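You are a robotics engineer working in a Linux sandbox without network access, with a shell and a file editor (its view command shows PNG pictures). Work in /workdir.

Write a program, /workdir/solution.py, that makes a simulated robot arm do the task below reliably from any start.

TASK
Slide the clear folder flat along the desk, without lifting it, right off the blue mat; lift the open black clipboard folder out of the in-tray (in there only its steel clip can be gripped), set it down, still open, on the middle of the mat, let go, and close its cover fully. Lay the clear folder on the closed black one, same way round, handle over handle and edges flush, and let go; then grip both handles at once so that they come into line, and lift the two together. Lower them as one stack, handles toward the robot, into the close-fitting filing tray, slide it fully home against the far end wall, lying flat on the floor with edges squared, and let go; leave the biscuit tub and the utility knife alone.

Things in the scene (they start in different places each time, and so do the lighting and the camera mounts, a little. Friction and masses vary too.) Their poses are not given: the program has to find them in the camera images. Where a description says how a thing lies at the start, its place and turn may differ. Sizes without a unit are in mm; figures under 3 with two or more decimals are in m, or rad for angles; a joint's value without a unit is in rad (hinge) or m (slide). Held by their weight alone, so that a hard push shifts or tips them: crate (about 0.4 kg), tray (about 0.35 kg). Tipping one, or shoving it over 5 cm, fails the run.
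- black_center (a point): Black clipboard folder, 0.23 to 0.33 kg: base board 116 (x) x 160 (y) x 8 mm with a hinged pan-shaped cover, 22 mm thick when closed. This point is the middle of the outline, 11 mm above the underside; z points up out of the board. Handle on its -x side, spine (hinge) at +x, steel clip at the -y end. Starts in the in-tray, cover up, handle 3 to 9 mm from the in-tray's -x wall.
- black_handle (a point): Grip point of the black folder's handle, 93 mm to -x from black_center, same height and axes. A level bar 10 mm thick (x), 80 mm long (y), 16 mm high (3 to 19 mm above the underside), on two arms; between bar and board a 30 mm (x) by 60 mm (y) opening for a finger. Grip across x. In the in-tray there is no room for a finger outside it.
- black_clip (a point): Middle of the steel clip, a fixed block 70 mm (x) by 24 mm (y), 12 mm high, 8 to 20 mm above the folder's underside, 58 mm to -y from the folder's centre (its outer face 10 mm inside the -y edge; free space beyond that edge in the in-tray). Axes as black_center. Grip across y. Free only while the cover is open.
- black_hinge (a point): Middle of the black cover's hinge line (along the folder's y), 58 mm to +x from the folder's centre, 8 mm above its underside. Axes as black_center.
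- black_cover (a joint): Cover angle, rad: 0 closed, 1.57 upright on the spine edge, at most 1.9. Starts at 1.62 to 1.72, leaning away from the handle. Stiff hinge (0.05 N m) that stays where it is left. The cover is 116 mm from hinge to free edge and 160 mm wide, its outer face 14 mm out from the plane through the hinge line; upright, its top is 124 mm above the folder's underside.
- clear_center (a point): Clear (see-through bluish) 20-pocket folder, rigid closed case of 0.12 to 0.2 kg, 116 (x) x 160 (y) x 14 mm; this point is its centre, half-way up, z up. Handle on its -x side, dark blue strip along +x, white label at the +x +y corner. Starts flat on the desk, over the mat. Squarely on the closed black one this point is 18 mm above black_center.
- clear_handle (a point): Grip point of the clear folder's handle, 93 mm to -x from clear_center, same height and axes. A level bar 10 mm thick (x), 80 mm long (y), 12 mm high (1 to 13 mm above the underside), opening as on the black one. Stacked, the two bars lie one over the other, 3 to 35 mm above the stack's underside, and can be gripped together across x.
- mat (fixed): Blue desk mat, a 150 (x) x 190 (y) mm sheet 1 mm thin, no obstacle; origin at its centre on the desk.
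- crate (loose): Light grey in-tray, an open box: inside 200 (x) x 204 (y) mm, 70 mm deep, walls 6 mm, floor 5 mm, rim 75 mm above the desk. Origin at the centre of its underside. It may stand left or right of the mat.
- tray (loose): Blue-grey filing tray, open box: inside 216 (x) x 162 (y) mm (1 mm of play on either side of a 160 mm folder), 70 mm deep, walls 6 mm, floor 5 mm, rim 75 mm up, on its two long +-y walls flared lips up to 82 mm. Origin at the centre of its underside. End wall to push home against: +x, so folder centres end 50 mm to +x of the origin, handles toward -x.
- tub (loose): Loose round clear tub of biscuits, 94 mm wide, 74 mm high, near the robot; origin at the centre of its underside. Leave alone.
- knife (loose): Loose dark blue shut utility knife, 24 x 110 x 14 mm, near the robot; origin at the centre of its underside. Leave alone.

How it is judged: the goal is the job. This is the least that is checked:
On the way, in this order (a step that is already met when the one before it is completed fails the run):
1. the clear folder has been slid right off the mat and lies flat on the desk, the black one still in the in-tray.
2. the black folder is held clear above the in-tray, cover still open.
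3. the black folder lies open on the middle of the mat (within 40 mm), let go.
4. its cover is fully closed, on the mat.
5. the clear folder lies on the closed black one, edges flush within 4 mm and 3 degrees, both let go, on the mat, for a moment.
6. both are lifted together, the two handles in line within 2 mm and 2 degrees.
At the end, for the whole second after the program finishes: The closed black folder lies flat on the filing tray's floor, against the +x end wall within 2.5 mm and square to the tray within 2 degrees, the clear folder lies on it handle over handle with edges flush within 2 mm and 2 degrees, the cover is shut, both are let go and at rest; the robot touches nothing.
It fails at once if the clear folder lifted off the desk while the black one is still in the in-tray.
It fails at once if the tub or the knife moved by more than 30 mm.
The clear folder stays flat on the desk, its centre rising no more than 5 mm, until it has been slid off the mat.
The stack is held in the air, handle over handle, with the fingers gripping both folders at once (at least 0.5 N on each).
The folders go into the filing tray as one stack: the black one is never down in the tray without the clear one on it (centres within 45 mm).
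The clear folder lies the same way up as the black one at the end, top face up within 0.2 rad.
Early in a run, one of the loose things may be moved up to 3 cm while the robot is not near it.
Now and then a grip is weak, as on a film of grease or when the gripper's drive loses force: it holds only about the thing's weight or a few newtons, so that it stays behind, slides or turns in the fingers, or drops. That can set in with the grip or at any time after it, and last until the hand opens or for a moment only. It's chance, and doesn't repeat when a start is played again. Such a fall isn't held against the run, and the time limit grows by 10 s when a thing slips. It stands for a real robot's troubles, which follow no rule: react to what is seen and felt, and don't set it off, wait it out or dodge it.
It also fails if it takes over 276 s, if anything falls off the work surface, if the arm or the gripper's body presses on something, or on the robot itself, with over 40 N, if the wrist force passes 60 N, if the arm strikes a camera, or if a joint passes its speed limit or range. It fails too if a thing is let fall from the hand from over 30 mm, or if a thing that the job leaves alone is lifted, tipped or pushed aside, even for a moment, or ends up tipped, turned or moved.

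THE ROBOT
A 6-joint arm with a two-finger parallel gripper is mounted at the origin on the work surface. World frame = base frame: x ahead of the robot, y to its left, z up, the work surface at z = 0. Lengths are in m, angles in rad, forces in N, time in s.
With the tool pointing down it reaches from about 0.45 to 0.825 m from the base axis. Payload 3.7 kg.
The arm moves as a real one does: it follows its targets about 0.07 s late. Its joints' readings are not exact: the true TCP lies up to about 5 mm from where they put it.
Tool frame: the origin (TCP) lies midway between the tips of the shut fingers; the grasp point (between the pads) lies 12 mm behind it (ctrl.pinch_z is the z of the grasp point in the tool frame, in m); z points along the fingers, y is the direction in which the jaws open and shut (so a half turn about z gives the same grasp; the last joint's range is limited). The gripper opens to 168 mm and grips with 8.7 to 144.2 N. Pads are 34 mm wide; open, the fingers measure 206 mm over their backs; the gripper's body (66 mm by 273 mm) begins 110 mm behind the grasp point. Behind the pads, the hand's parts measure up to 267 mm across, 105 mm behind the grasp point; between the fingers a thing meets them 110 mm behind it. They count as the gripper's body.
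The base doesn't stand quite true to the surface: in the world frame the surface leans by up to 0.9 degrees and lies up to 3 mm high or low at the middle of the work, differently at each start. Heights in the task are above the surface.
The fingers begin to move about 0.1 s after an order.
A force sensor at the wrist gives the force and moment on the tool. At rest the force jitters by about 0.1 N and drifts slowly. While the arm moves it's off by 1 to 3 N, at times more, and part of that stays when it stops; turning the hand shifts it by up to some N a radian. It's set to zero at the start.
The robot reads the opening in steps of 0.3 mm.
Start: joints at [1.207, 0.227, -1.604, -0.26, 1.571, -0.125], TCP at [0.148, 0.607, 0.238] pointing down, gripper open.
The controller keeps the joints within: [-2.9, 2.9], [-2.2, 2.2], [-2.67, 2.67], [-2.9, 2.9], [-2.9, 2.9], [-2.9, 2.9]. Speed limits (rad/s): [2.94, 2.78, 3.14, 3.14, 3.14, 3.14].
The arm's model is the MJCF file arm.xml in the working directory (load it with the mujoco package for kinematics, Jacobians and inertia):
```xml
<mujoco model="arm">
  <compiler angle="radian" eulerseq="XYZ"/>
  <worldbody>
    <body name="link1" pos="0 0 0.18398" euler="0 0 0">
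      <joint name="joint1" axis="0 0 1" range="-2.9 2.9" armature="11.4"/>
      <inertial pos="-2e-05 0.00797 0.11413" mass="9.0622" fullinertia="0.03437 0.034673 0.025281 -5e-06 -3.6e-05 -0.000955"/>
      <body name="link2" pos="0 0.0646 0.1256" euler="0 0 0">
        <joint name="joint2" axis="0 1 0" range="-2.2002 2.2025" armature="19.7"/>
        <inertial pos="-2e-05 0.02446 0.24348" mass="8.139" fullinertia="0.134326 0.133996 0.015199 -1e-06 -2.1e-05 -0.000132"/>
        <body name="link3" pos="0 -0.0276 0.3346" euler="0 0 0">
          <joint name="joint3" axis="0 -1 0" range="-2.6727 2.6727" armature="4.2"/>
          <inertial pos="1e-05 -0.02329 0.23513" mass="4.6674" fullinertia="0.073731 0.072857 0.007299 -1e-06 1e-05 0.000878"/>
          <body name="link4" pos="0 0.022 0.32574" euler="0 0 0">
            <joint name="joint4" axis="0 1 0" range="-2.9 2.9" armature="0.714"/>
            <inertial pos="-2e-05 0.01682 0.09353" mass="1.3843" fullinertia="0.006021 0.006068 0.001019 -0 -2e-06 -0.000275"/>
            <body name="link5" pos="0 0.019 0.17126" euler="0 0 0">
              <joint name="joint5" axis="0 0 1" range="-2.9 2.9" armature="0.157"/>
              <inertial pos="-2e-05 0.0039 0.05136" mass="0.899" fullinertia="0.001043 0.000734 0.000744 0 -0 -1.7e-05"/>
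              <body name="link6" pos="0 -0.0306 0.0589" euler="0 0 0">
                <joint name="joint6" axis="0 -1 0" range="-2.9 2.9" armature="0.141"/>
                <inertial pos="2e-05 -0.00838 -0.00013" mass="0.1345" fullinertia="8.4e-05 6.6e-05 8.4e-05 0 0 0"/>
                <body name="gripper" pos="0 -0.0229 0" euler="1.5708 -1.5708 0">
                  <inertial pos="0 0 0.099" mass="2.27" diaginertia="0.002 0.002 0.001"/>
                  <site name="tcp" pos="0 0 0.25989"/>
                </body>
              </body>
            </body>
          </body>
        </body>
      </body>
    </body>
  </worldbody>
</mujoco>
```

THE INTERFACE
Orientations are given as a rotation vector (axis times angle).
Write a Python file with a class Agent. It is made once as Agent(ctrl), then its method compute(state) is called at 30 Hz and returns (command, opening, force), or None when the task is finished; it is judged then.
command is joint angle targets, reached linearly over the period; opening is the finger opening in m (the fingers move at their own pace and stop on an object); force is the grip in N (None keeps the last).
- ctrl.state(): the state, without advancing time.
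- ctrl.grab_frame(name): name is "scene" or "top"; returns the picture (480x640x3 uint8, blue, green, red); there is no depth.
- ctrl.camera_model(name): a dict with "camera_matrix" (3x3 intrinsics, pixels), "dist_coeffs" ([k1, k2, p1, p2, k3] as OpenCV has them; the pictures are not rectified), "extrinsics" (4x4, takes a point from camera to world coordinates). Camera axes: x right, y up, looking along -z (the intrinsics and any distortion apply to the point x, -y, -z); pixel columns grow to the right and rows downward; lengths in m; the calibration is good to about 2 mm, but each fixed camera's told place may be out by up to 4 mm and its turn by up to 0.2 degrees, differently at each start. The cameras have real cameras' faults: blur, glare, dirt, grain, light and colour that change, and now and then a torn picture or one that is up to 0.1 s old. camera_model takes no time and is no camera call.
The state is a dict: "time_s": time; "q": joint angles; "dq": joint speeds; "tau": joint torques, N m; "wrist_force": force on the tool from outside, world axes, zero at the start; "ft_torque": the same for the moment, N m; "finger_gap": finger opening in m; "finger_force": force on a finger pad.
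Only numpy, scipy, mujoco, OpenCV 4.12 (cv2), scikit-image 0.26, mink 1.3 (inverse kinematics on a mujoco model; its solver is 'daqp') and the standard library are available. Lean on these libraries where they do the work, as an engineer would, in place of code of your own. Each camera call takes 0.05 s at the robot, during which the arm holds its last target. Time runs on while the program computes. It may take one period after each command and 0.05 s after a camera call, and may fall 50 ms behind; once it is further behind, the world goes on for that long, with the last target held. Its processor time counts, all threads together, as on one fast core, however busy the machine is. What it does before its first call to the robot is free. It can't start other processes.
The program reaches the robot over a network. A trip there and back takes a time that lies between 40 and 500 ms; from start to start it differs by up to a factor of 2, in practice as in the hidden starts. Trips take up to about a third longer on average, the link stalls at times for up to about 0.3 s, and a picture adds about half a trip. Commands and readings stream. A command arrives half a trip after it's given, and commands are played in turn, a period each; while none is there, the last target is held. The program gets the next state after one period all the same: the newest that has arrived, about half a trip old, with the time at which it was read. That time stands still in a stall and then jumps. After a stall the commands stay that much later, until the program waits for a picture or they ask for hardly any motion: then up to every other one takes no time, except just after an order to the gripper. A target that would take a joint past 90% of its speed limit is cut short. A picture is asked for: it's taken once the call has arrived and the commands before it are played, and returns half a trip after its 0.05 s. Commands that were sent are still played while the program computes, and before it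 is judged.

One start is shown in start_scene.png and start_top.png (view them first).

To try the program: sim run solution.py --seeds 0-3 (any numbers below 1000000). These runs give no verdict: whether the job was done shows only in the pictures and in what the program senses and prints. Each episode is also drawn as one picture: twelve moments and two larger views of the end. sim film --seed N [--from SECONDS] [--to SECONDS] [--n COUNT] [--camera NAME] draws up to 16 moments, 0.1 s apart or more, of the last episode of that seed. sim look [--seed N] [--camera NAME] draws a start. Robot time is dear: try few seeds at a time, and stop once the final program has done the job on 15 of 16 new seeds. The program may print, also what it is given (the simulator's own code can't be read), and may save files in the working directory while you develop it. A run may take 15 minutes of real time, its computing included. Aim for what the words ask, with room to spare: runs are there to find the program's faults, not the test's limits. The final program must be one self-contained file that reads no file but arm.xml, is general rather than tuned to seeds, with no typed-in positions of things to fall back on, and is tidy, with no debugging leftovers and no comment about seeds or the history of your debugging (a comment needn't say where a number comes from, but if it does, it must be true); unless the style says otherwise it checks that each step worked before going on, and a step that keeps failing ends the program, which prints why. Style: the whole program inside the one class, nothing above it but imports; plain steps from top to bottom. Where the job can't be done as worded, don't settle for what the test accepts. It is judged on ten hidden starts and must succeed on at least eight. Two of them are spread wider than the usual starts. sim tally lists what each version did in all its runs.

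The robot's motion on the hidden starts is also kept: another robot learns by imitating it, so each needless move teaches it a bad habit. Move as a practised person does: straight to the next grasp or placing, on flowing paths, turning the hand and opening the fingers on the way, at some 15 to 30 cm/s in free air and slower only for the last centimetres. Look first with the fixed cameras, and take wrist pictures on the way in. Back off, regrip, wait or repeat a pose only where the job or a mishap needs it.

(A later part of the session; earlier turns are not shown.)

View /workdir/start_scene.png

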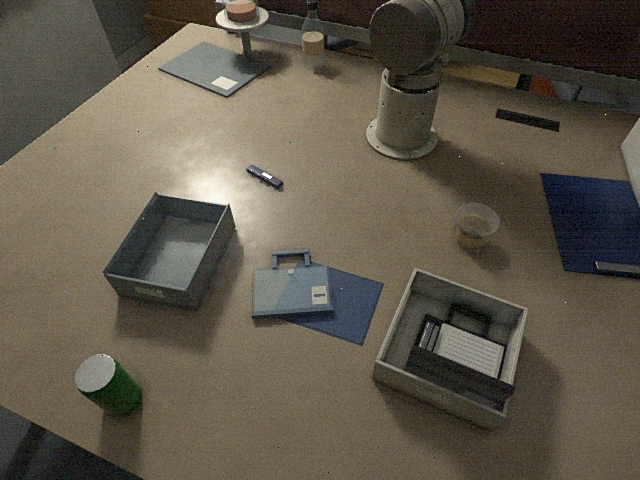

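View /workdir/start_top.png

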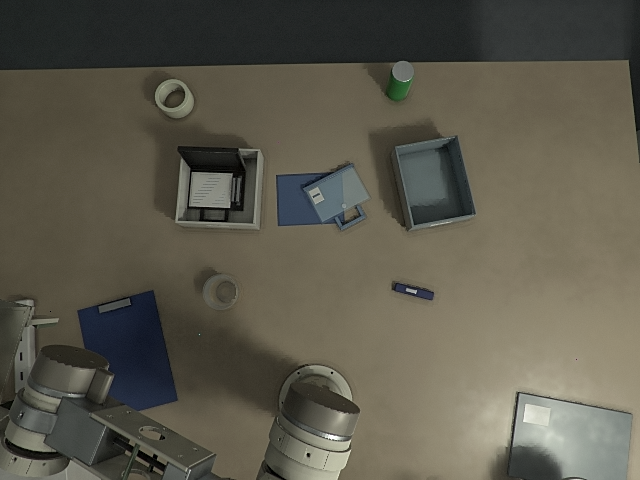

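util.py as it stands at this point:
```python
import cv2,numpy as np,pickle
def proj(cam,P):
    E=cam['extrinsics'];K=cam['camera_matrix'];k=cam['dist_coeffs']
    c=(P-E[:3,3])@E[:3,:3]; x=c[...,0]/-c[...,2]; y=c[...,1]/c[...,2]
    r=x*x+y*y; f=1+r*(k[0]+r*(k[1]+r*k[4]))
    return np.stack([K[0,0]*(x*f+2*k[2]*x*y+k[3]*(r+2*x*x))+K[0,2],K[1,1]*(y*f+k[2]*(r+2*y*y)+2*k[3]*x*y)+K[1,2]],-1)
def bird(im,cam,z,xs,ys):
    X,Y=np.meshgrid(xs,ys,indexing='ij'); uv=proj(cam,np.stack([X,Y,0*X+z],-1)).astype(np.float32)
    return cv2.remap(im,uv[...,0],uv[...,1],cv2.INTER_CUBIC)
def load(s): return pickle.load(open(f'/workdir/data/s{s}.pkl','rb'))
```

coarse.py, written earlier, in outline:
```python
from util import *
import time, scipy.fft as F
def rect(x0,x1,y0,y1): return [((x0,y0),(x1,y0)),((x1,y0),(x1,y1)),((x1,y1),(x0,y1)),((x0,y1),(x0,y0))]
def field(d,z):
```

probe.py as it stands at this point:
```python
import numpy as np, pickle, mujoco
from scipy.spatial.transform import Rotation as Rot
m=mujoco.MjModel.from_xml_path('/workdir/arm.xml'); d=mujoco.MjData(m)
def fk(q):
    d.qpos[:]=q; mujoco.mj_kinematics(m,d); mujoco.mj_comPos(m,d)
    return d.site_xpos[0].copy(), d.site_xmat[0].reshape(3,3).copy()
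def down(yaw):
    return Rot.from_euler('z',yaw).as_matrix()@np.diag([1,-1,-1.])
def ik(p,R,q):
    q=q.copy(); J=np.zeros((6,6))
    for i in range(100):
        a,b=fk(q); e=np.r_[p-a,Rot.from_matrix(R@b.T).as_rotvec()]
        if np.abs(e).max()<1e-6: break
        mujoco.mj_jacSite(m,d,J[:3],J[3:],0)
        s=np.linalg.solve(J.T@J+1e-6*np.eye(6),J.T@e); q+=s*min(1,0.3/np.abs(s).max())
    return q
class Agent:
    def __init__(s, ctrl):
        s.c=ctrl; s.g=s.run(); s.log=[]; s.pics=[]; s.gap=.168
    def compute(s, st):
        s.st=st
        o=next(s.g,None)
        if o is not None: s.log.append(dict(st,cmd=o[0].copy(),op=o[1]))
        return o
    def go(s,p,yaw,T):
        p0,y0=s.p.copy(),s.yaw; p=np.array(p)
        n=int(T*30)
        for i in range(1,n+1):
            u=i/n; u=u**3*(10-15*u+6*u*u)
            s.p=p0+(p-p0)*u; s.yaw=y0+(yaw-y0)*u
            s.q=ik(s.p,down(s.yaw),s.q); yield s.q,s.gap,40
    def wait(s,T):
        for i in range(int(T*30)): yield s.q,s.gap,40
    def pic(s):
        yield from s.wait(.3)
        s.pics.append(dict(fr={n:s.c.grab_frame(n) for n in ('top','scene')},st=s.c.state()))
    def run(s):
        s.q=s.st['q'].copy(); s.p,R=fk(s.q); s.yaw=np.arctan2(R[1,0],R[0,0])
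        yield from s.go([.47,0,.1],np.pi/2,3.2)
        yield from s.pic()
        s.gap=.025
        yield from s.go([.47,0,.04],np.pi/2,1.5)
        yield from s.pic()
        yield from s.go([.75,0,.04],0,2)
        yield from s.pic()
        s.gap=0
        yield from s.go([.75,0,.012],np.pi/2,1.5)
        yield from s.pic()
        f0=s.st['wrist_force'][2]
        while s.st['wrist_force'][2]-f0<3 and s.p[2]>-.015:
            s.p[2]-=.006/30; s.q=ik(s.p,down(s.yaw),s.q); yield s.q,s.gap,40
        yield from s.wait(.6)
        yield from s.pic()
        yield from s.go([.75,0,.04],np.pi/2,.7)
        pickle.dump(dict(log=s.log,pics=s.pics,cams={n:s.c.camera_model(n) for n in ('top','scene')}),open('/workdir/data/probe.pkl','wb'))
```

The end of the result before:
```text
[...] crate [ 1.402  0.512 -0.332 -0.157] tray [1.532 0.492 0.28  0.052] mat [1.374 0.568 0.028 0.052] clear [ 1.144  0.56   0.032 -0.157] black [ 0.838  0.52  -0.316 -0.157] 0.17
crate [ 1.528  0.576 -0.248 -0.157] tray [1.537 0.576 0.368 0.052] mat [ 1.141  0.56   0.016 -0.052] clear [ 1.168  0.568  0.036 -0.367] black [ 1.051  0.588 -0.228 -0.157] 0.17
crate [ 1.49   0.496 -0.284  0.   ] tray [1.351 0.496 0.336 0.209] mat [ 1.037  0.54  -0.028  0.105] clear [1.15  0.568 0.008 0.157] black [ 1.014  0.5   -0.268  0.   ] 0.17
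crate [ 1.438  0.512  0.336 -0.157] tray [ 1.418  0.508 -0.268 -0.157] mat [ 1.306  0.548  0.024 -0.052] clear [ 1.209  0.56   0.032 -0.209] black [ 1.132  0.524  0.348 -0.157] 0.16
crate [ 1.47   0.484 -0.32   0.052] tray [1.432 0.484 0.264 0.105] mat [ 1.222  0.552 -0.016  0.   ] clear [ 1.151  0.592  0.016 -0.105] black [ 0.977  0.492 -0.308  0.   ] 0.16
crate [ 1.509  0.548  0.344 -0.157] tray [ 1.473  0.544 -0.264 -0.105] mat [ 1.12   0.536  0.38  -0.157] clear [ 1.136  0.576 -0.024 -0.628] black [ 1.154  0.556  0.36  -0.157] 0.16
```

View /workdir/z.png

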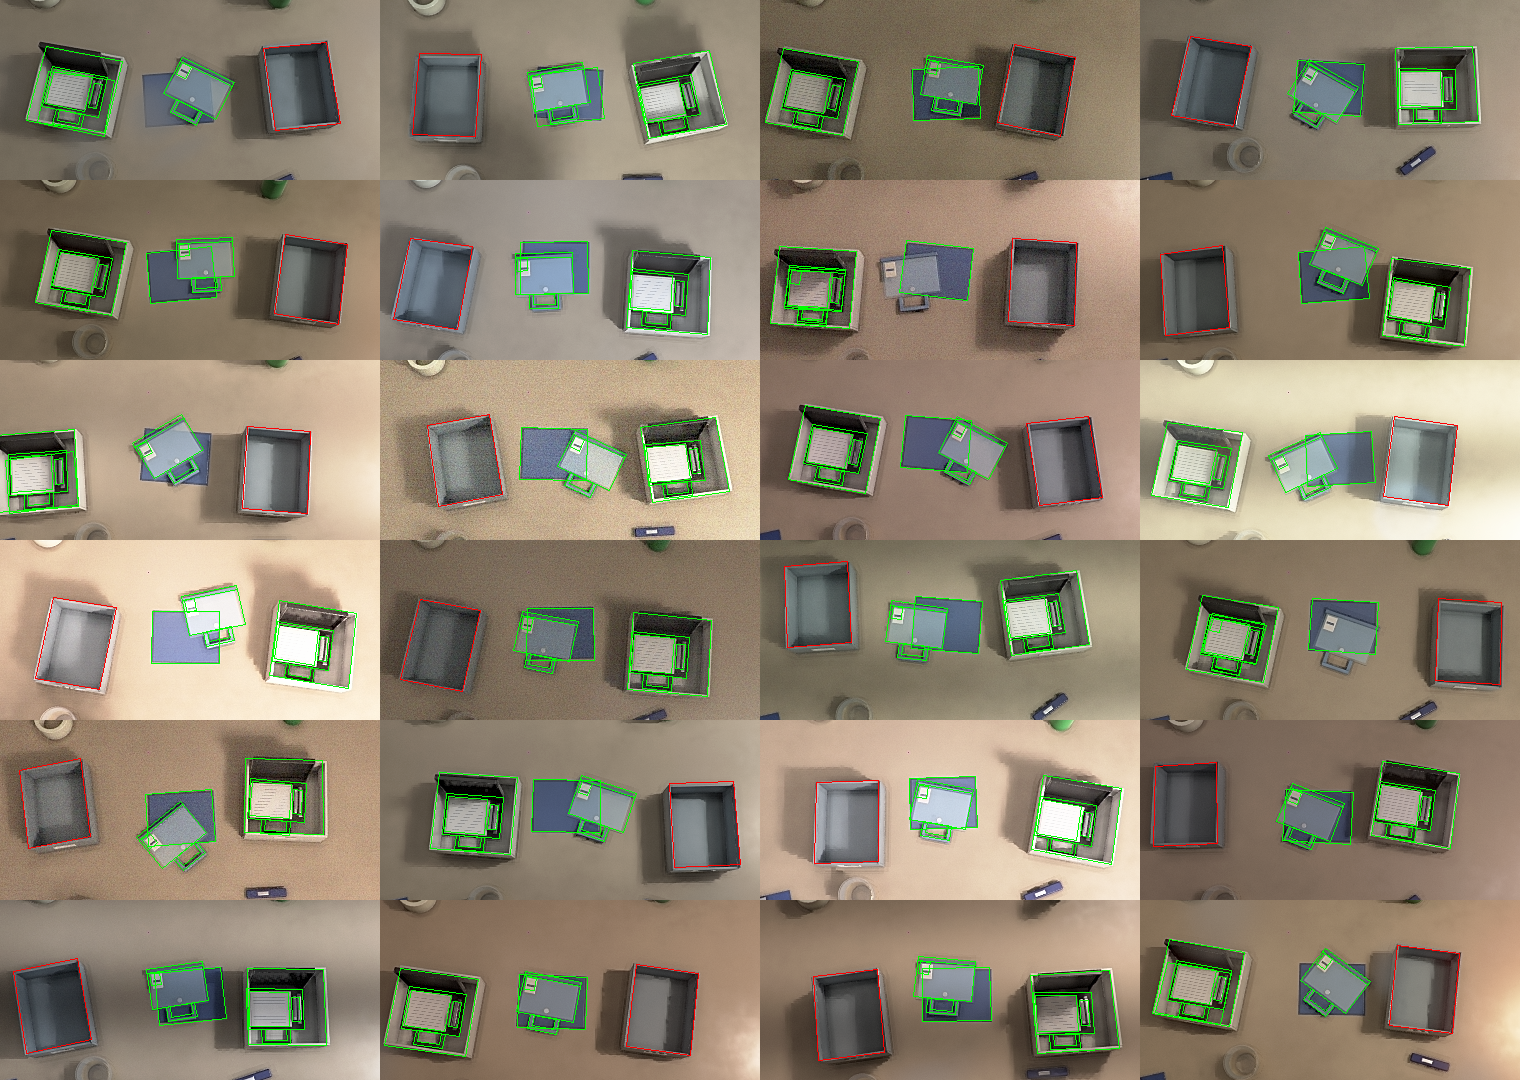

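```bash
cd /workdir; cat > vis.py <<'E'
import cv2, mujoco, numpy as np
from scipy import fft
from scipy.spatial.transform import Rotation

class Vision:
    CAMERAS = ("top", "scene")
    THINGS = ("crate", "tray", "mat", "clear", "black")
    DESK, JOINTS = slice(12, 15), slice(15, 21)
    SLOT = {name: slice(21 + 6 * i, 27 + 6 * i) for i, name in enumerate(THINGS)}
    # x0 x1 y0 y1 z, contrast, sides
    EDGES = {
        "crate": [(-106,106,-108,108,75,0), (-100,100,-102,102,75,-1), (-106,106,-108,108,0,0)],
        "tray": [(-114,114,-87,87,0,0), (-114,114,-87,87,75,0,"xX"), (-108,108,-87,87,75,0,"xX"), (-114,114,-87,87,82,0,"yY")],
        "mat": [(-75,75,-95,95,1,0)],
        "clear": [(-58,58,-80,80,14,0,"X"),(-58,58,-80,80,0,0), (-98,-58,-40,40,13,0,"xyY"), (-88,-58,-30,30,13,0,"xyY"), (8,44,46,72,14,1)],
        "black": [(-58,58,-80,80,8,-1,"yY"), (-98,-58,-40,40,19,-1,"xyY"), (-88,-58,-30,30,19,1,"xyY"),(-50,50,-38,74,8,1)],
        "hand": [(-33,33,-136.5,136.5,215,0),(-33,33,-136.5,136.5,122,0)],
    }
    SOLIDS = {
        "crate": [(-106,-100,-108,108,0,75),(100,106,-108,108,0,75),(-106,106,-108,-102,0,75),(-106,106,102,108,0,75)],
        "tray": [(-114,-108,-87,87,0,75),(108,114,-87,87,0,75),(-114,114,-87,-81,0,80),(-114,114,81,87,0,80)],
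        "mat": [],
        "clear": [(-58,58,-80,80,0,14)],
        "black": [(-58,58,-80,80,0,8),(58,80,-80,80,8,124)],
        "hand": [(-33,33,-136.5,136.5,122,215),(-20,20,-35,35,0,122),(-42,42,-42,42,215,345)],
    }
    ARM = {"link2":(-60,60,-40,100,-60,400),"link3":(-55,55,-90,30,-60,380),"link4":(-45,45,-45,60,-45,171),"link5":(-45,45,-45,45,0,100)}

    def __init__(self, cams):
        self.cameras = []
        for name in self.CAMERAS:
            c = cams[name]; K = np.array(c["camera_matrix"])
            self.cameras.append((K, np.array(c["extrinsics"]) @ np.diag([1., -1, -1, 1]),
                cv2.initUndistortRectifyMap(K, np.array(c["dist_coeffs"]), None, K, (640, 480), cv2.CV_32FC1)))
        self.x = np.zeros(51)
        self.P = np.diag(np.r_[([.003]*3+[.002]*3)*2, .002,.008,.008, [.002]*6, [.01]*30] ** 2)
        spec = mujoco.MjSpec.from_file("/workdir/arm.xml")
        def add(body, box):
            b = np.reshape(box, (3, 2)) / 1000
            body.add_geom(type=mujoco.mjtGeom.mjGEOM_BOX, pos=b.mean(1), size=np.ptp(b, axis=1) / 2 - .0005)
        for name, box in self.ARM.items(): add(spec.body(name), box)
        for name, boxes in self.SOLIDS.items():
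            body = spec.worldbody.add_body(name=name, mocap=True)
            for box in boxes: add(body, box)
        self.model = spec.compile(); self.data = mujoco.MjData(self.model)
        self.build()
    def build(self):
        self.marks = {}
        for name, rects in self.EDGES.items():
            rows = []
            for ri,(x0, x1, y0, y1, z, contrast, *sides) in enumerate(rects):
                corners = np.array([[x0,y0,z],[x1,y0,z],[x1,y1,z],[x0,y1,z]]) / 1000
                for side, a, b in zip("yXYx", corners, np.roll(corners, -1, 0)):
                    if sides and side not in sides[0]: continue
                    L = np.linalg.norm(b - a); n = max(1,round(L / .012))
                    rows += [[*(a + (b - a) * u), *((b - a) / L), contrast, ri*4+"xXyY".index(side)] for u in (np.arange(n) + 1) / (n+1)]
            self.marks[name] = np.array(rows)

    @staticmethod
    def matrix(pose):
        T = np.eye(4)
        T[:3, :3] = Rotation.from_euler("xyz", pose[3:]).as_matrix(); T[:3, 3] = pose[:3]
        return T
    def desk(self, x):
        z, rx, ry = x[self.DESK]
        return self.matrix([0, 0, z + .55 * ry, rx, ry, 0])
    def hand(self, x, q):
        self.data.qpos[:] = q + x[self.JOINTS]
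        mujoco.mj_kinematics(self.model, self.data)
        T = np.eye(4); T[:3, :3] = self.data.site_xmat[0].reshape(3, 3) * [1, -1, -1]; T[:3, 3] = self.data.site_xpos[0]
        return T
    def placed(self, x, q, name):
        return self.hand(x, q) if name == "hand" else self.desk(x) @ self.matrix(x[self.SLOT[name]])
    def camera(self, x, i):
        return self.cameras[i][1] @ self.matrix(x[6 * i:6 * i + 6])
    def project(self, x, i, points):
        T = self.camera(x, i)
        p = (points - T[:3, 3]) @ T[:3, :3] @ self.cameras[i][0].T
        return p[:, :2] / p[:, 2:]
    def expect(self, name, pose, sigma):
        s = self.SLOT[name]
        self.x[s] = pose; self.P[s, :] = self.P[:, s] = 0; self.P[s, s] = np.diag(np.square(sigma))
    def prepare(self, frames, q):
        self.q = q
        self.images = [cv2.GaussianBlur(np.sqrt(cv2.remap(f, *c[2], cv2.INTER_CUBIC).astype(np.float32)), (0, 0), .5) for f, c in zip(frames, self.cameras)]
    def points(self, x, names, ahead=0):
        out = []
        for name in names:
            T, m = self.placed(x, self.q, name), self.marks[name]
            out.append((m[:, :3] + ahead * m[:, 3:6]) @ T[:3, :3].T + T[:3, 3])
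        return np.vstack(out)
    def pixels(self, x, names, ahead=0):
        p = self.points(x, names, ahead)
        return np.vstack([self.project(x, i, p) for i in range(2)])
    def visible(self, points):
        for name in self.SOLIDS:
            T = self.placed(self.x, self.q, name); i = self.model.body(name).mocapid[0]
            self.data.mocap_pos[i] = T[:3, 3]; mujoco.mju_mat2Quat(self.data.mocap_quat[i], T[:3, :3].ravel())
        self.hand(self.x, self.q)
        seen = []
        for i in range(2):
            eye = self.camera(self.x, i)[:3, 3].copy()
            hit = np.array([mujoco.mj_ray(self.model, self.data, eye, p - eye, None, 1, -1, np.zeros(1, np.int32)) for p in points])
            uv = self.project(self.x, i, points)
            seen.append(((hit < 0) | (hit > .999)) & (np.abs(uv - [320, 240]) < [310, 230]).all(1))
        return np.concatenate(seen)
    def fit(self, names):
        x0 = self.x.copy()
        uv = self.pixels(x0, names)
        tangent = self.pixels(x0, names, .001) - uv
        tangent /= np.linalg.norm(tangent, axis=1, keepdims=True)
        normal = tangent[:, ::-1] * [1, -1]      # points into the outline
        J = np.stack([((self.pixels(x0 + d, names) - uv) * normal).sum(1) / 1e-5 for d in 1e-5 * np.eye(len(x0))], 1)
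        owner = np.concatenate([[k] * len(self.marks[n]) for k, n in enumerate(names)])
        group = np.r_[owner, owner + len(names)]
        contrast = np.tile(np.concatenate([self.marks[n][:, 6] for n in names]), 2)
        seen = self.visible(self.points(x0, names))
        step = .25
        across = np.arange(-9, 9.01, step)
        grid = (uv[:, None, None] + across[:, None, None] * normal[:, None, None] + np.arange(-2, 3)[:, None] * tangent[:, None, None]).astype(np.float32)
        profile = np.vstack([cv2.remap(im, g.reshape(len(g), -1, 2), None, cv2.INTER_CUBIC).reshape(len(g), len(across), 5, 3).mean(2) for im, g in zip(self.images, np.split(grid, 2))])
        slope = np.gradient(cv2.GaussianBlur(profile, (0, 1), 1.2, sigmaY=.01), step, axis=1)
        edge = np.where(contrast[:, None] == 0, np.sqrt((slope ** 2).mean(2)), np.maximum(0, contrast[:, None] * slope.mean(2)))
        edge[~seen] = 0
        rows = np.arange(len(uv))
        shifts = np.mgrid[-6:6.1:.5, -6:6.1:.5].reshape(2, -1)
        index = np.rint((normal @ shifts - across[0]) / step).astype(int)
        votes = (edge / (edge + .5))[rows[:, None], index]
        offset = np.zeros(len(uv))
        for g in np.unique(group):
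            offset[group == g] = normal[group == g] @ shifts[:, votes[group == g].sum(0).argmax()]
        peak = (edge > np.roll(edge, 1, 1)) & (edge >= np.roll(edge, -1, 1)); peak[:, [0, -1]] = False
        info = np.linalg.inv(self.P)
        for width in (1.2, 1.2, 1, .8, .7, .6, .5, .5):
            k = (edge * peak * np.exp(-.5 * ((across - offset[:, None]) / (1.5*width)) ** 2)).argmax(1).clip(1, len(across) - 2)
            a, b, c = (edge[rows, k + j] for j in (-1, 0, 1))
            found = across[k] + step * np.clip(.5 * (c - a) / np.maximum(2 * b - a - c, 1e-6), -1, 1)
            weight = b ** 2 / (b ** 2 + .3 ** 2) / (1 + ((found - offset) / width) ** 2) ** 2 / .6 ** 2
            H = info + J.T @ (J * weight[:, None])
            dx = np.linalg.solve(H, J.T @ (weight * found))
            offset = J @ dx
        self.x, self.P = x0 + dx, np.linalg.inv(H)
        good = (np.abs(found - offset) < .8) & (b > .15)
        self.dbg = dict(uv=uv + normal * offset[:, None], res=found - offset, b=b, seen=seen, good=good, group=group, normal=normal,
            mm=np.abs(((self.pixels(x0, names, .001) - uv) * tangent).sum(1)), tag=np.tile(np.concatenate([self.marks[n][:, 7] for n in names]), 2))
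        return {n: good[group % len(names) == k].sum() / max(1, seen[group % len(names) == k].sum()) for k, n in enumerate(names)}
    def view(self, name, i, z, xs, ys, scale=.001):
        X, Y = np.meshgrid(xs, ys, indexing='ij'); T = self.placed(self.x, self.q, name)
        p = np.c_[X.ravel(), Y.ravel(), 0 * X.ravel() + z] * scale @ T[:3, :3].T + T[:3, 3]
        return cv2.remap(self.images[i], self.project(self.x, i, p).reshape(*X.shape, 2).astype(np.float32), None, cv2.INTER_CUBIC)
E
cat > t1.py <<'E'
from util import *
from vis import *
import coarse,time
np.set_printoptions(precision=2,suppress=True,linewidth=200)
R=pickle.load(open('data/coarse.pkl','rb'))
bad=(0,6,8,15,23)
def setup(s):
    d=load(s); v=Vision(d['cams']); v.prepare([d['fr'][n][0] for n in v.CAMERAS],d['st']['q'])
    for n in v.THINGS:
        x,y,a=R[s][n]; v.expect(n,[x,y,.005*(n=='black'),0,0,a],[.01,.01,1e-4,1e-4,1e-4,.05])
    return v
if __name__=='__main__':
  acc={}; res={}
  for s in range(24):
    if s in bad: continue
    v=setup(s); t=time.process_time(); P=v.P.copy(); q=v.fit(v.THINGS); v.P=P; q=v.fit(v.THINGS)
    print(s,np.array(list(q.values())),v.x[:15]*1000,round(time.process_time()-t,2))
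    g=v.dbg
    for gi,tag,r,b,ok in zip(g['group'],g['tag'],g['res'],g['b'],g['seen']):
        if ok: res.setdefault((gi%5,tag),[[],[]])[gi//5].append((r,b))
    for n,z in (('clear',14),('black',8),('tray',78)):
      for i in (0,1):
        acc.setdefault((n,i),[]).append(v.view(n,i,z,np.arange(125,-125,-.5),np.arange(110,-110,-.5)))
  for k in sorted(res):
    print(v.THINGS[k[0]],int(k[1])//4,'xXyY'[int(k[1])%4],*['| n=%3d med %5.2f mad %.2f b %.2f'%(len(a),np.median(a[:,0]),np.median(np.abs(a[:,0]-np.median(a[:,0]))),np.median(a[:,1])) if len(a) else '|'+' '*31 for a in map(np.array,res[k])])
  pickle.dump({k:np.mean(a,0) for k,a in acc.items()},open('data/avg.pkl','wb'))
  cv2.imwrite('z.png',np.vstack([np.hstack([np.mean(acc[n,i],0)**2*1.3 for n in ('clear','black','tray')]) for i in (0,1)]))
E
python t1.py
```

View /workdir/z.png

```text
1 [0.91 0.87 0.54 0.84 0.74] [ 2.12 -1.77 -1.73  0.53  0.89  0.92  2.9  -1.91 -2.85 -0.4  -0.02 -0.24 -2.41  1.87 11.08] 0.32
2 [0.96 0.93 0.97 0.79 0.76] [-1.1   1.86  0.02 -1.59  0.2   0.79 -1.47  0.05 -4.3  -0.34 -1.39 -0.46 -1.37 14.69 -5.21] 0.44
3 [0.98 0.99 1.   0.72 0.67] [ -0.33   1.09  -0.26   0.04  -1.12  -1.61  -0.8    0.02  -2.66   1.41   0.49   1.6   -1.     0.27 -11.95] 0.44
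4 [0.97 0.94 0.97 0.78 0.74] [-0.56 -0.44 -2.33  0.21 -0.86 -1.96 -0.86  1.22  2.57 -0.75  0.62  1.82  0.17  0.52  6.6 ] 0.44
5 [0.91 0.89 1.   0.79 0.69] [ 0.25 -0.95 -2.47 -0.23 -0.18 -2.13  0.83  0.02 -0.92 -0.73  0.84  2.29 -1.48 11.67  0.9 ] 0.45
7 [0.9  0.99 1.   0.83 0.79] [-0.26 -0.54  0.2  -0.98 -0.18  1.77 -0.05  0.33  1.18 -0.66 -1.99 -0.64  0.55 10.47 -6.28] 0.43
9 [0.92 0.94 0.99 0.76 0.71] [ 1.25  2.64 -2.4  -0.55 -1.68  0.3  -0.16  2.21 -4.37 -0.06 -1.49  1.32 -1.79 -3.03  8.38] 0.43
10 [0.95 0.91 0.99 0.71 0.7 ] [-2.13 -0.34 -1.61  0.7   0.34 -0.91 -2.22 -0.39  1.11  0.09  0.3  -0.07 -0.42  9.12  3.46] 0.48
11 [0.84 0.9  1.   0.83 0.61] [-0.2  -0.81 -1.99  0.54  0.93 -0.07 -0.16 -1.24 -1.61  0.23  0.86 -0.86 -1.83 -3.61 -4.4 ] 0.44
12 [0.88 0.91 1.   0.72 0.57] [-0.    0.14 -0.97  0.11  0.78 -0.34 -0.36  0.11 -1.96  0.04  1.14 -0.72 -1.08 -7.53 -9.16] 0.45
13 [0.89 0.91 0.99 0.76 0.67] [ 0.94  1.99  0.34 -0.64 -0.23 -0.01  0.4   0.84 -3.84 -0.34 -0.41  0.6  -0.83  1.75  8.  ] 0.43
14 [0.97 0.95 0.99 0.84 0.69] [ 1.84 -0.32  0.32  0.   -1.36  1.57  2.05  0.06 -2.09  0.85 -1.62  0.14 -0.63 -3.86 -6.73] 0.45
16 [0.94 0.81 1.   0.79 0.63] [-2.09 -1.34  2.42 -0.41 -1.31  0.43 -1.7  -2.8  -1.16 -0.23 -1.26 -0.08 -0.24 -5.36  4.45] 0.44
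17 [0.96 0.92 1.   0.73 0.8 ] [ 1.2  -2.22 -1.06  0.9   1.04 -0.05  2.55 -1.04  1.    0.58  0.73  0.15 -0.52 13.24 -5.33] 0.46
18 [0.87 0.95 1.   0.79 0.72] [ -0.51  -0.44  -0.46  -0.43   0.34   1.78   0.11  -0.05  -0.71   0.04  -1.    -1.66  -0.49   3.65 -13.63] 0.46
19 [0.93 0.93 0.99 0.71 0.65] [ 1.1   1.94 -2.75 -0.17  0.78  0.86  0.18  2.89 -1.38  0.05 -0.54 -0.85 -0.76  6.97 -7.  ] 0.46
20 [0.93 0.98 0.9  0.83 0.74] [  0.52   0.49   1.91   0.35  -0.88   1.27   0.64   0.81  -0.24   1.14  -0.61  -0.86   0.99 -11.36 -10.13] 0.43
21 [0.93 0.9  0.91 0.67 0.74] [-0.09 -0.69  0.   -1.06  1.55 -3.03 -0.07  0.41  0.63 -2.48  2.71  1.38  0.29  0.23  5.96] 0.42
22 [0.89 0.98 1.   0.83 0.56] [-1.15  0.47 -0.3  -0.75 -0.99 -0.41 -1.42 -0.9  -2.95 -0.48 -0.61  0.66 -1.38 -3.51  4.37] 0.44
crate 0 x | n=342 med  0.03 mad 0.10 b 2.43 | n=342 med -0.02 mad 0.06 b 1.28
crate 0 X | n=326 med  0.13 mad 0.18 b 1.58 | n=342 med -0.02 mad 0.07 b 1.74
crate 0 y | n=342 med -0.09 mad 0.10 b 1.57 | n=335 med -0.07 mad 0.08 b 1.38
crate 0 Y | n=326 med -0.05 mad 0.10 b 2.82 | n=322 med -0.10 mad 0.06 b 2.57
crate 1 x | n=323 med -0.03 mad 0.09 b 4.14 | n=323 med  0.04 mad 0.07 b 2.48
crate 1 X | n=243 med -0.01 mad 0.30 b 3.42 | n=323 med  0.01 mad 0.11 b 3.10
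crate 1 y | n=323 med  0.00 mad 0.07 b 2.69 | n=301 med  0.05 mad 0.07 b 2.72
crate 1 Y | n=301 med  0.03 mad 0.20 b 1.54 | n=294 med  0.16 mad 0.21 b 1.04
crate 2 x | n=342 med  0.16 mad 0.22 b 1.31 |                               
crate 2 X |                                | n=342 med  0.13 mad 0.55 b 0.60
crate 2 y | n=108 med  0.26 mad 0.09 b 1.69 | n=  3 med  0.78 mad 0.09 b 0.75
crate 2 Y | n=234 med -0.01 mad 0.12 b 1.55 | n=234 med  0.15 mad 0.14 b 0.74
tray 0 x | n=266 med -0.14 mad 0.29 b 1.07 |                               
tray 0 X |                                | n=266 med -0.08 mad 0.26 b 0.71
tray 0 y | n=247 med  0.15 mad 0.26 b 0.60 | n=209 med -0.07 mad 0.22 b 0.70
tray 0 Y | n=114 med  0.43 mad 0.13 b 1.04 | n=114 med -0.08 mad 0.67 b 0.45
tray 1 x | n=266 med  0.18 mad 0.15 b 1.28 | n=266 med -0.02 mad 0.19 b 0.53
tray 1 X | n=266 med  0.08 mad 0.11 b 0.68 | n=266 med  0.01 mad 0.05 b 1.85
tray 2 x | n=266 med -0.09 mad 0.09 b 2.20 | n=266 med -0.03 mad 0.07 b 2.25
tray 2 X | n=266 med -0.04 mad 0.08 b 1.71 | n=266 med -0.09 mad 0.11 b 1.23
tray 3 y | n=361 med  0.03 mad 0.09 b 2.57 | n=361 med -0.03 mad 0.07 b 2.49
tray 3 Y | n=361 med -0.01 mad 0.10 b 2.09 | n=361 med -0.09 mad 0.13 b 1.67
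mat 0 x | n=262 med  0.00 mad 0.11 b 2.04 | n=237 med -0.03 mad 0.06 b 1.68
mat 0 X | n=214 med -0.01 mad 0.10 b 2.34 | n=221 med -0.01 mad 0.05 b 1.82
mat 0 y | n=168 med -0.02 mad 0.10 b 1.77 | n=163 med  0.02 mad 0.05 b 1.29
mat 0 Y | n=148 med  0.00 mad 0.13 b 2.45 | n=146 med -0.00 mad 0.05 b 1.92
clear 0 X | n=247 med  0.01 mad 0.22 b 1.29 | n=247 med  0.02 mad 0.10 b 1.83
clear 1 x | n=247 med -0.03 mad 0.47 b 0.53 |                               
clear 1 X |                                | n=247 med  0.07 mad 0.25 b 0.69
clear 1 y | n=110 med  0.31 mad 0.43 b 0.52 | n= 20 med  0.14 mad 0.10 b 0.33
clear 1 Y | n= 20 med  1.38 mad 0.22 b 0.93 | n=170 med  0.18 mad 0.35 b 0.57
clear 2 x | n=133 med  0.23 mad 0.20 b 1.99 | n=133 med  0.27 mad 0.20 b 0.45
clear 2 y | n= 57 med -0.13 mad 0.19 b 1.04 | n= 57 med  0.22 mad 0.15 b 0.59
clear 2 Y | n= 57 med  0.07 mad 0.13 b 3.15 | n= 57 med -0.26 mad 0.30 b 1.99
clear 3 x | n= 95 med -0.26 mad 0.14 b 2.15 | n= 95 med  0.11 mad 0.07 b 2.59
clear 3 y | n= 38 med  0.02 mad 0.11 b 3.12 | n= 38 med  0.44 mad 0.16 b 2.84
clear 3 Y | n= 38 med  0.17 mad 0.16 b 2.18 | n= 38 med -0.22 mad 0.19 b 1.90
clear 4 x | n= 38 med -1.24 mad 1.27 b 0.75 | n= 38 med  1.89 mad 0.78 b 0.16
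clear 4 X | n= 38 med  0.03 mad 0.20 b 2.17 | n= 38 med  0.76 mad 0.15 b 1.32
clear 4 y | n= 57 med -1.73 mad 0.38 b 1.78 | n= 57 med -0.47 mad 1.61 b 1.26
clear 4 Y | n= 57 med  0.07 mad 0.40 b 1.63 | n= 57 med  0.50 mad 0.48 b 1.42
black 0 y | n=190 med -0.16 mad 0.22 b 2.52 | n=102 med -0.45 mad 0.53 b 1.80
black 0 Y | n= 61 med -0.07 mad 0.09 b 4.72 | n= 24 med -0.50 mad 0.47 b 3.63
black 1 x | n= 64 med -0.41 mad 0.52 b 5.64 | n=133 med  0.49 mad 0.31 b 0.85
black 1 y | n= 57 med  0.09 mad 0.20 b 2.10 | n= 57 med  0.42 mad 0.41 b 1.43
black 1 Y | n= 57 med  0.11 mad 0.26 b 1.85 | n= 57 med -0.04 mad 0.55 b 1.04
black 2 x | n= 95 med  0.12 mad 0.15 b 3.43 | n= 95 med -1.10 mad 0.73 b 0.77
black 2 y | n= 38 med  0.39 mad 0.41 b 1.62 | n= 38 med -0.38 mad 0.81 b 0.37
black 2 Y | n= 38 med  0.01 mad 0.11 b 2.24 | n= 38 med -0.20 mad 0.79 b 0.81
black 3 x | n=171 med -0.23 mad 0.15 b 5.54 | n=151 med -0.54 mad 0.27 b 3.95
black 3 X | n=171 med -0.26 mad 0.14 b 5.53 |                               
black 3 y | n=152 med -1.74 mad 0.59 b 4.32 | n= 60 med  0.76 mad 0.91 b 0.55
black 3 Y | n=111 med -0.14 mad 0.41 b 4.59 | n= 18 med -0.90 mad 0.11 b 4.47
[ WARN:0@4.564] global loadsave.cpp:1063 imwrite_ Unsupported depth image for selected encoder is fallbacked to CV_8U.
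```

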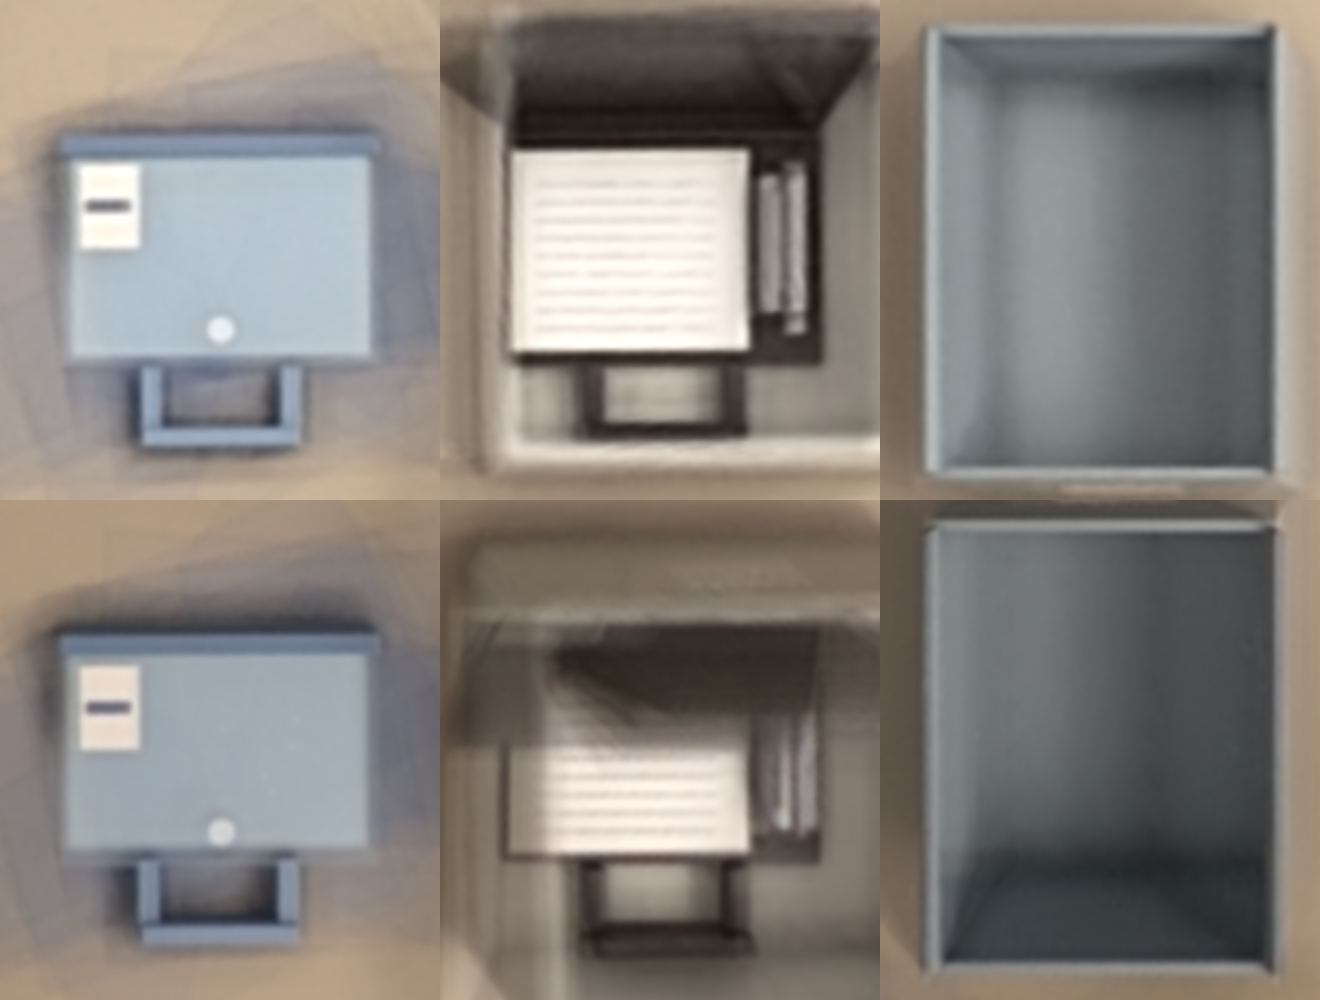

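```bash
cd /workdir; python - <<'E'
import re
s=open('vis.py').read()
s=re.sub(r'"clear": \[\(-58,58,-80,80,14,0,"X"\).*\n','"clear": [(47,58,-80,80,14,0), (-98,-58,-40,40,13,0,"xyY"), (-88,-58,-30,30,13,-1,"xyY"), (0,42,40,70,14,1),(-53,47,-75,75,12,1,"xyY")],\n',s)
s=s.replace('(-50,50,-38,74,8,1)','(-51,50,-44,74,9,1)').replace('(-58,58,-80,80,8,-1,"yY")','(-58,58,-80,80,8,-1,"y")').replace('(-106,106,-108,108,0,0)]',']').replace('(-114,114,-87,87,0,0), ','')
open('vis.py','w').write(s)
E
python t1.py | tail -42
cat > t2.py <<'E'
from t1 import *
D=pickle.load(open('data/probe.pkl','rb'))
v=Vision(D['cams']); d=load(0); v.prepare([d['fr'][n][0] for n in v.CAMERAS],d['st']['q'])
R[0]['mat']=(.54,.017,.05)
for n in v.THINGS:
    x,y,a=R[0][n]; v.expect(n,[x,y,.005*(n=='black'),0,0,a],[.01,.01,1e-4,1e-4,1e-4,.05])
print(v.fit(v.THINGS))
out=[]
for p in D['pics'][:4]:
    v.prepare([p['fr'][n] for n in v.CAMERAS],p['st']['q'])
    print(v.fit(['hand']),v.x[:21]*1000)
    g=v.dbg
    for gi in (0,1):
        print([('xXyY'[int(t)%4],int(t)//4,round(float(np.median(g['res'][m])),2),round(float(np.median(g['b'][m])),1)) for t in np.unique(g['tag']) if (m:=(g['tag']==t)&(g['group']==gi)&g['seen']).any()])
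        im=cv2.resize(v.images[gi]**2*1.2,None,fx=3,fy=3,interpolation=cv2.INTER_CUBIC).clip(0,255).astype(np.uint8)
        m=(g['group']==gi)
        for u,ok,se in zip(g['uv'][m],g['good'][m],g['seen'][m]):
            if se: cv2.circle(im,(u*3+1).round().astype(int),1,(0,255,0) if ok else (0,0,255),-1)
        c=(g['uv'][m].mean(0)*3).astype(int).clip([300,300],[1620,1140])
        out.append(im[c[1]-300:c[1]+300,c[0]-220:c[0]+220])
cv2.imwrite('z.png',np.vstack([np.hstack(out[0::2]),np.hstack(out[1::2])]))
E
python t2.py
```

View /workdir/z.png

```text
crate 0 X | n=326 med  0.10 mad 0.14 b 1.61 | n=342 med -0.02 mad 0.08 b 1.74
crate 0 y | n=342 med -0.08 mad 0.10 b 1.57 | n=337 med -0.07 mad 0.07 b 1.39
crate 0 Y | n=325 med -0.06 mad 0.10 b 2.83 | n=322 med -0.08 mad 0.06 b 2.58
crate 1 x | n=323 med  0.01 mad 0.09 b 4.15 | n=323 med  0.05 mad 0.07 b 2.50
crate 1 X | n=233 med -0.03 mad 0.28 b 3.53 | n=323 med  0.03 mad 0.09 b 3.11
crate 1 y | n=323 med  0.03 mad 0.07 b 2.69 | n=303 med  0.04 mad 0.07 b 2.73
crate 1 Y | n=305 med  0.02 mad 0.18 b 1.57 | n=296 med  0.19 mad 0.21 b 1.04
tray 0 x | n=266 med  0.17 mad 0.13 b 1.35 | n=266 med  0.01 mad 0.18 b 0.56
tray 0 X | n=266 med  0.06 mad 0.10 b 0.54 | n=266 med  0.03 mad 0.04 b 1.85
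tray 1 x | n=266 med -0.08 mad 0.08 b 2.23 | n=266 med -0.02 mad 0.07 b 2.24
tray 1 X | n=266 med -0.03 mad 0.07 b 1.81 | n=266 med -0.07 mad 0.11 b 1.23
tray 2 y | n=361 med  0.02 mad 0.08 b 2.57 | n=361 med -0.04 mad 0.06 b 2.49
tray 2 Y | n=361 med  0.02 mad 0.09 b 2.10 | n=361 med -0.05 mad 0.11 b 1.68
mat 0 x | n=259 med  0.01 mad 0.10 b 2.05 | n=239 med -0.04 mad 0.05 b 1.67
mat 0 X | n=210 med -0.05 mad 0.09 b 2.38 | n=220 med  0.00 mad 0.05 b 1.83
mat 0 y | n=171 med  0.01 mad 0.10 b 1.77 | n=168 med  0.01 mad 0.05 b 1.29
mat 0 Y | n=148 med -0.01 mad 0.12 b 2.44 | n=147 med  0.03 mad 0.04 b 1.92
clear 0 x | n=247 med -0.42 mad 0.16 b 1.61 | n=247 med  0.30 mad 0.18 b 1.02
clear 0 X | n=247 med  0.04 mad 0.18 b 1.28 | n=247 med  0.14 mad 0.09 b 1.84
clear 0 y | n= 19 med  0.00 mad 0.16 b 0.83 | n= 19 med  0.11 mad 0.18 b 0.70
clear 0 Y | n= 19 med  0.20 mad 0.30 b 0.75 | n= 19 med  0.04 mad 0.10 b 1.32
clear 1 x | n=133 med  0.21 mad 0.17 b 2.07 | n=133 med  0.23 mad 0.20 b 0.45
clear 1 y | n= 57 med -0.16 mad 0.15 b 1.04 | n= 57 med  0.13 mad 0.14 b 0.59
clear 1 Y | n= 57 med  0.17 mad 0.09 b 3.13 | n= 57 med -0.24 mad 0.23 b 2.18
clear 2 x | n= 95 med -0.32 mad 0.14 b 2.13 | n= 95 med  0.05 mad 0.06 b 2.55
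clear 2 y | n= 38 med -0.10 mad 0.07 b 3.15 | n= 38 med  0.42 mad 0.18 b 2.98
clear 2 Y | n= 38 med  0.27 mad 0.12 b 2.40 | n= 38 med -0.13 mad 0.12 b 1.98
clear 3 x | n= 57 med  0.37 mad 0.07 b 1.59 | n= 57 med  0.09 mad 0.05 b 1.25
clear 3 X | n= 57 med -0.71 mad 0.12 b 2.18 | n= 57 med -0.01 mad 0.07 b 1.36
clear 3 y | n= 76 med  0.06 mad 0.05 b 1.89 | n= 76 med  0.03 mad 0.06 b 1.44
clear 3 Y | n= 76 med -0.15 mad 0.20 b 1.65 | n= 76 med  0.09 mad 0.05 b 1.42
black 0 y | n=190 med -0.12 mad 0.19 b 2.53 | n=108 med -0.44 mad 0.42 b 1.95
black 1 x | n= 76 med -0.27 mad 0.49 b 5.71 | n=133 med  0.42 mad 0.23 b 0.87
black 1 y | n= 57 med  0.20 mad 0.16 b 2.12 | n= 57 med  0.59 mad 0.45 b 1.43
black 1 Y | n= 57 med  0.02 mad 0.28 b 1.85 | n= 57 med -0.01 mad 0.76 b 1.06
black 2 x | n= 95 med -0.03 mad 0.10 b 3.47 | n= 95 med -1.03 mad 0.77 b 0.76
black 2 y | n= 38 med  0.52 mad 0.48 b 1.61 | n= 38 med -0.58 mad 0.60 b 0.33
black 2 Y | n= 38 med -0.08 mad 0.13 b 2.23 | n= 38 med -0.27 mad 0.83 b 0.79
black 3 x | n=190 med -0.03 mad 0.09 b 5.50 | n=169 med -0.13 mad 0.12 b 3.90
black 3 X | n=190 med -0.08 mad 0.09 b 5.47 |                               
black 3 y | n=152 med  0.01 mad 0.17 b 5.07 | n= 59 med -0.00 mad 0.25 b 3.09
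black 3 Y | n=108 med -0.16 mad 0.29 b 4.67 | n= 18 med -0.64 mad 0.11 b 4.41
{'crate': np.float64(0.9806201550387597), 'tray': np.float64(0.925531914893617), 'mat': np.float64(0.9864864864864865), 'clear': np.float64(0.90625), 'black': np.float64(0.8053097345132744)}
{'hand': np.float64(0.696969696969697)} [ 0.82  0.94  2.06 -0.63 -1.03  0.7   0.76  7.58  1.82 -1.5  -1.28  0.6  -0.34 11.88 -1.76 -0.5  -2.24  1.49 -1.09 -0.61  0.07]
[('x', 0, 0.33, 2.2), ('X', 0, -0.37, 0.8), ('y', 0, -0.93, 0.1), ('x', 1, 0.64, 2.4)]
[('x', 0, -0.12, 0.2), ('X', 0, 0.49, 0.2), ('y', 0, 0.14, 0.2), ('X', 1, 0.13, 1.5), ('y', 1, 0.29, 1.8)]
{'hand': np.float64(0.6617647058823529)} [ 0.7   1.09  2.07 -0.66 -0.81  0.59  0.69  7.5   1.96 -1.36 -1.31  0.52 -0.32 11.79 -1.63 -0.6  -2.32  1.75 -1.1  -0.53  0.19]
[('x', 0, -0.33, 1.7), ('X', 0, -0.44, 0.6), ('y', 0, -0.59, 0.1), ('x', 1, -0.03, 2.2)]
[('x', 0, -0.01, 0.1), ('X', 0, -0.25, 0.2), ('y', 0, 0.14, 0.1), ('X', 1, -0.05, 1.5), ('y', 1, -0.07, 1.9)]
{'hand': np.float64(0.5221238938053098)} [ 0.32  2.78  3.36 -1.39  0.06  0.18  0.09  6.63  4.72 -1.27 -0.68 -0.37 -2.   12.2  -1.02 -0.74 -4.48  2.76 -2.29 -0.58  0.03]
[('x', 0, 0.35, 0.1), ('X', 0, -0.17, 0.1), ('y', 0, 0.35, 1.0), ('Y', 0, -0.74, 0.9), ('x', 1, 0.62, 1.4)]
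[('x', 0, 0.21, 0.1), ('X', 0, -0.07, 0.2), ('y', 0, -0.72, 0.1), ('Y', 0, 1.19, 1.0), ('X', 1, -0.1, 1.5), ('Y', 1, -0.39, 1.2)]
{'hand': np.float64(0.5964912280701754)} [ 0.12  2.74  3.36 -1.33  0.16  0.29  0.17  6.68  4.58 -1.31 -0.7  -0.07 -1.97 11.95 -1.04 -0.46 -4.27  2.87 -2.43 -0.42  0.68]
[('y', 0, -0.16, 0.1)]
[('x', 0, 0.05, 0.1), ('X', 0, 0.49, 0.2), ('y', 0, -0.0, 0.2), ('X', 1, -0.12, 1.6), ('y', 1, 0.05, 2.1)]
[ WARN:0@3.835] global loadsave.cpp:1063 imwrite_ Unsupported depth image for selected encoder is fallbacked to CV_8U.
```

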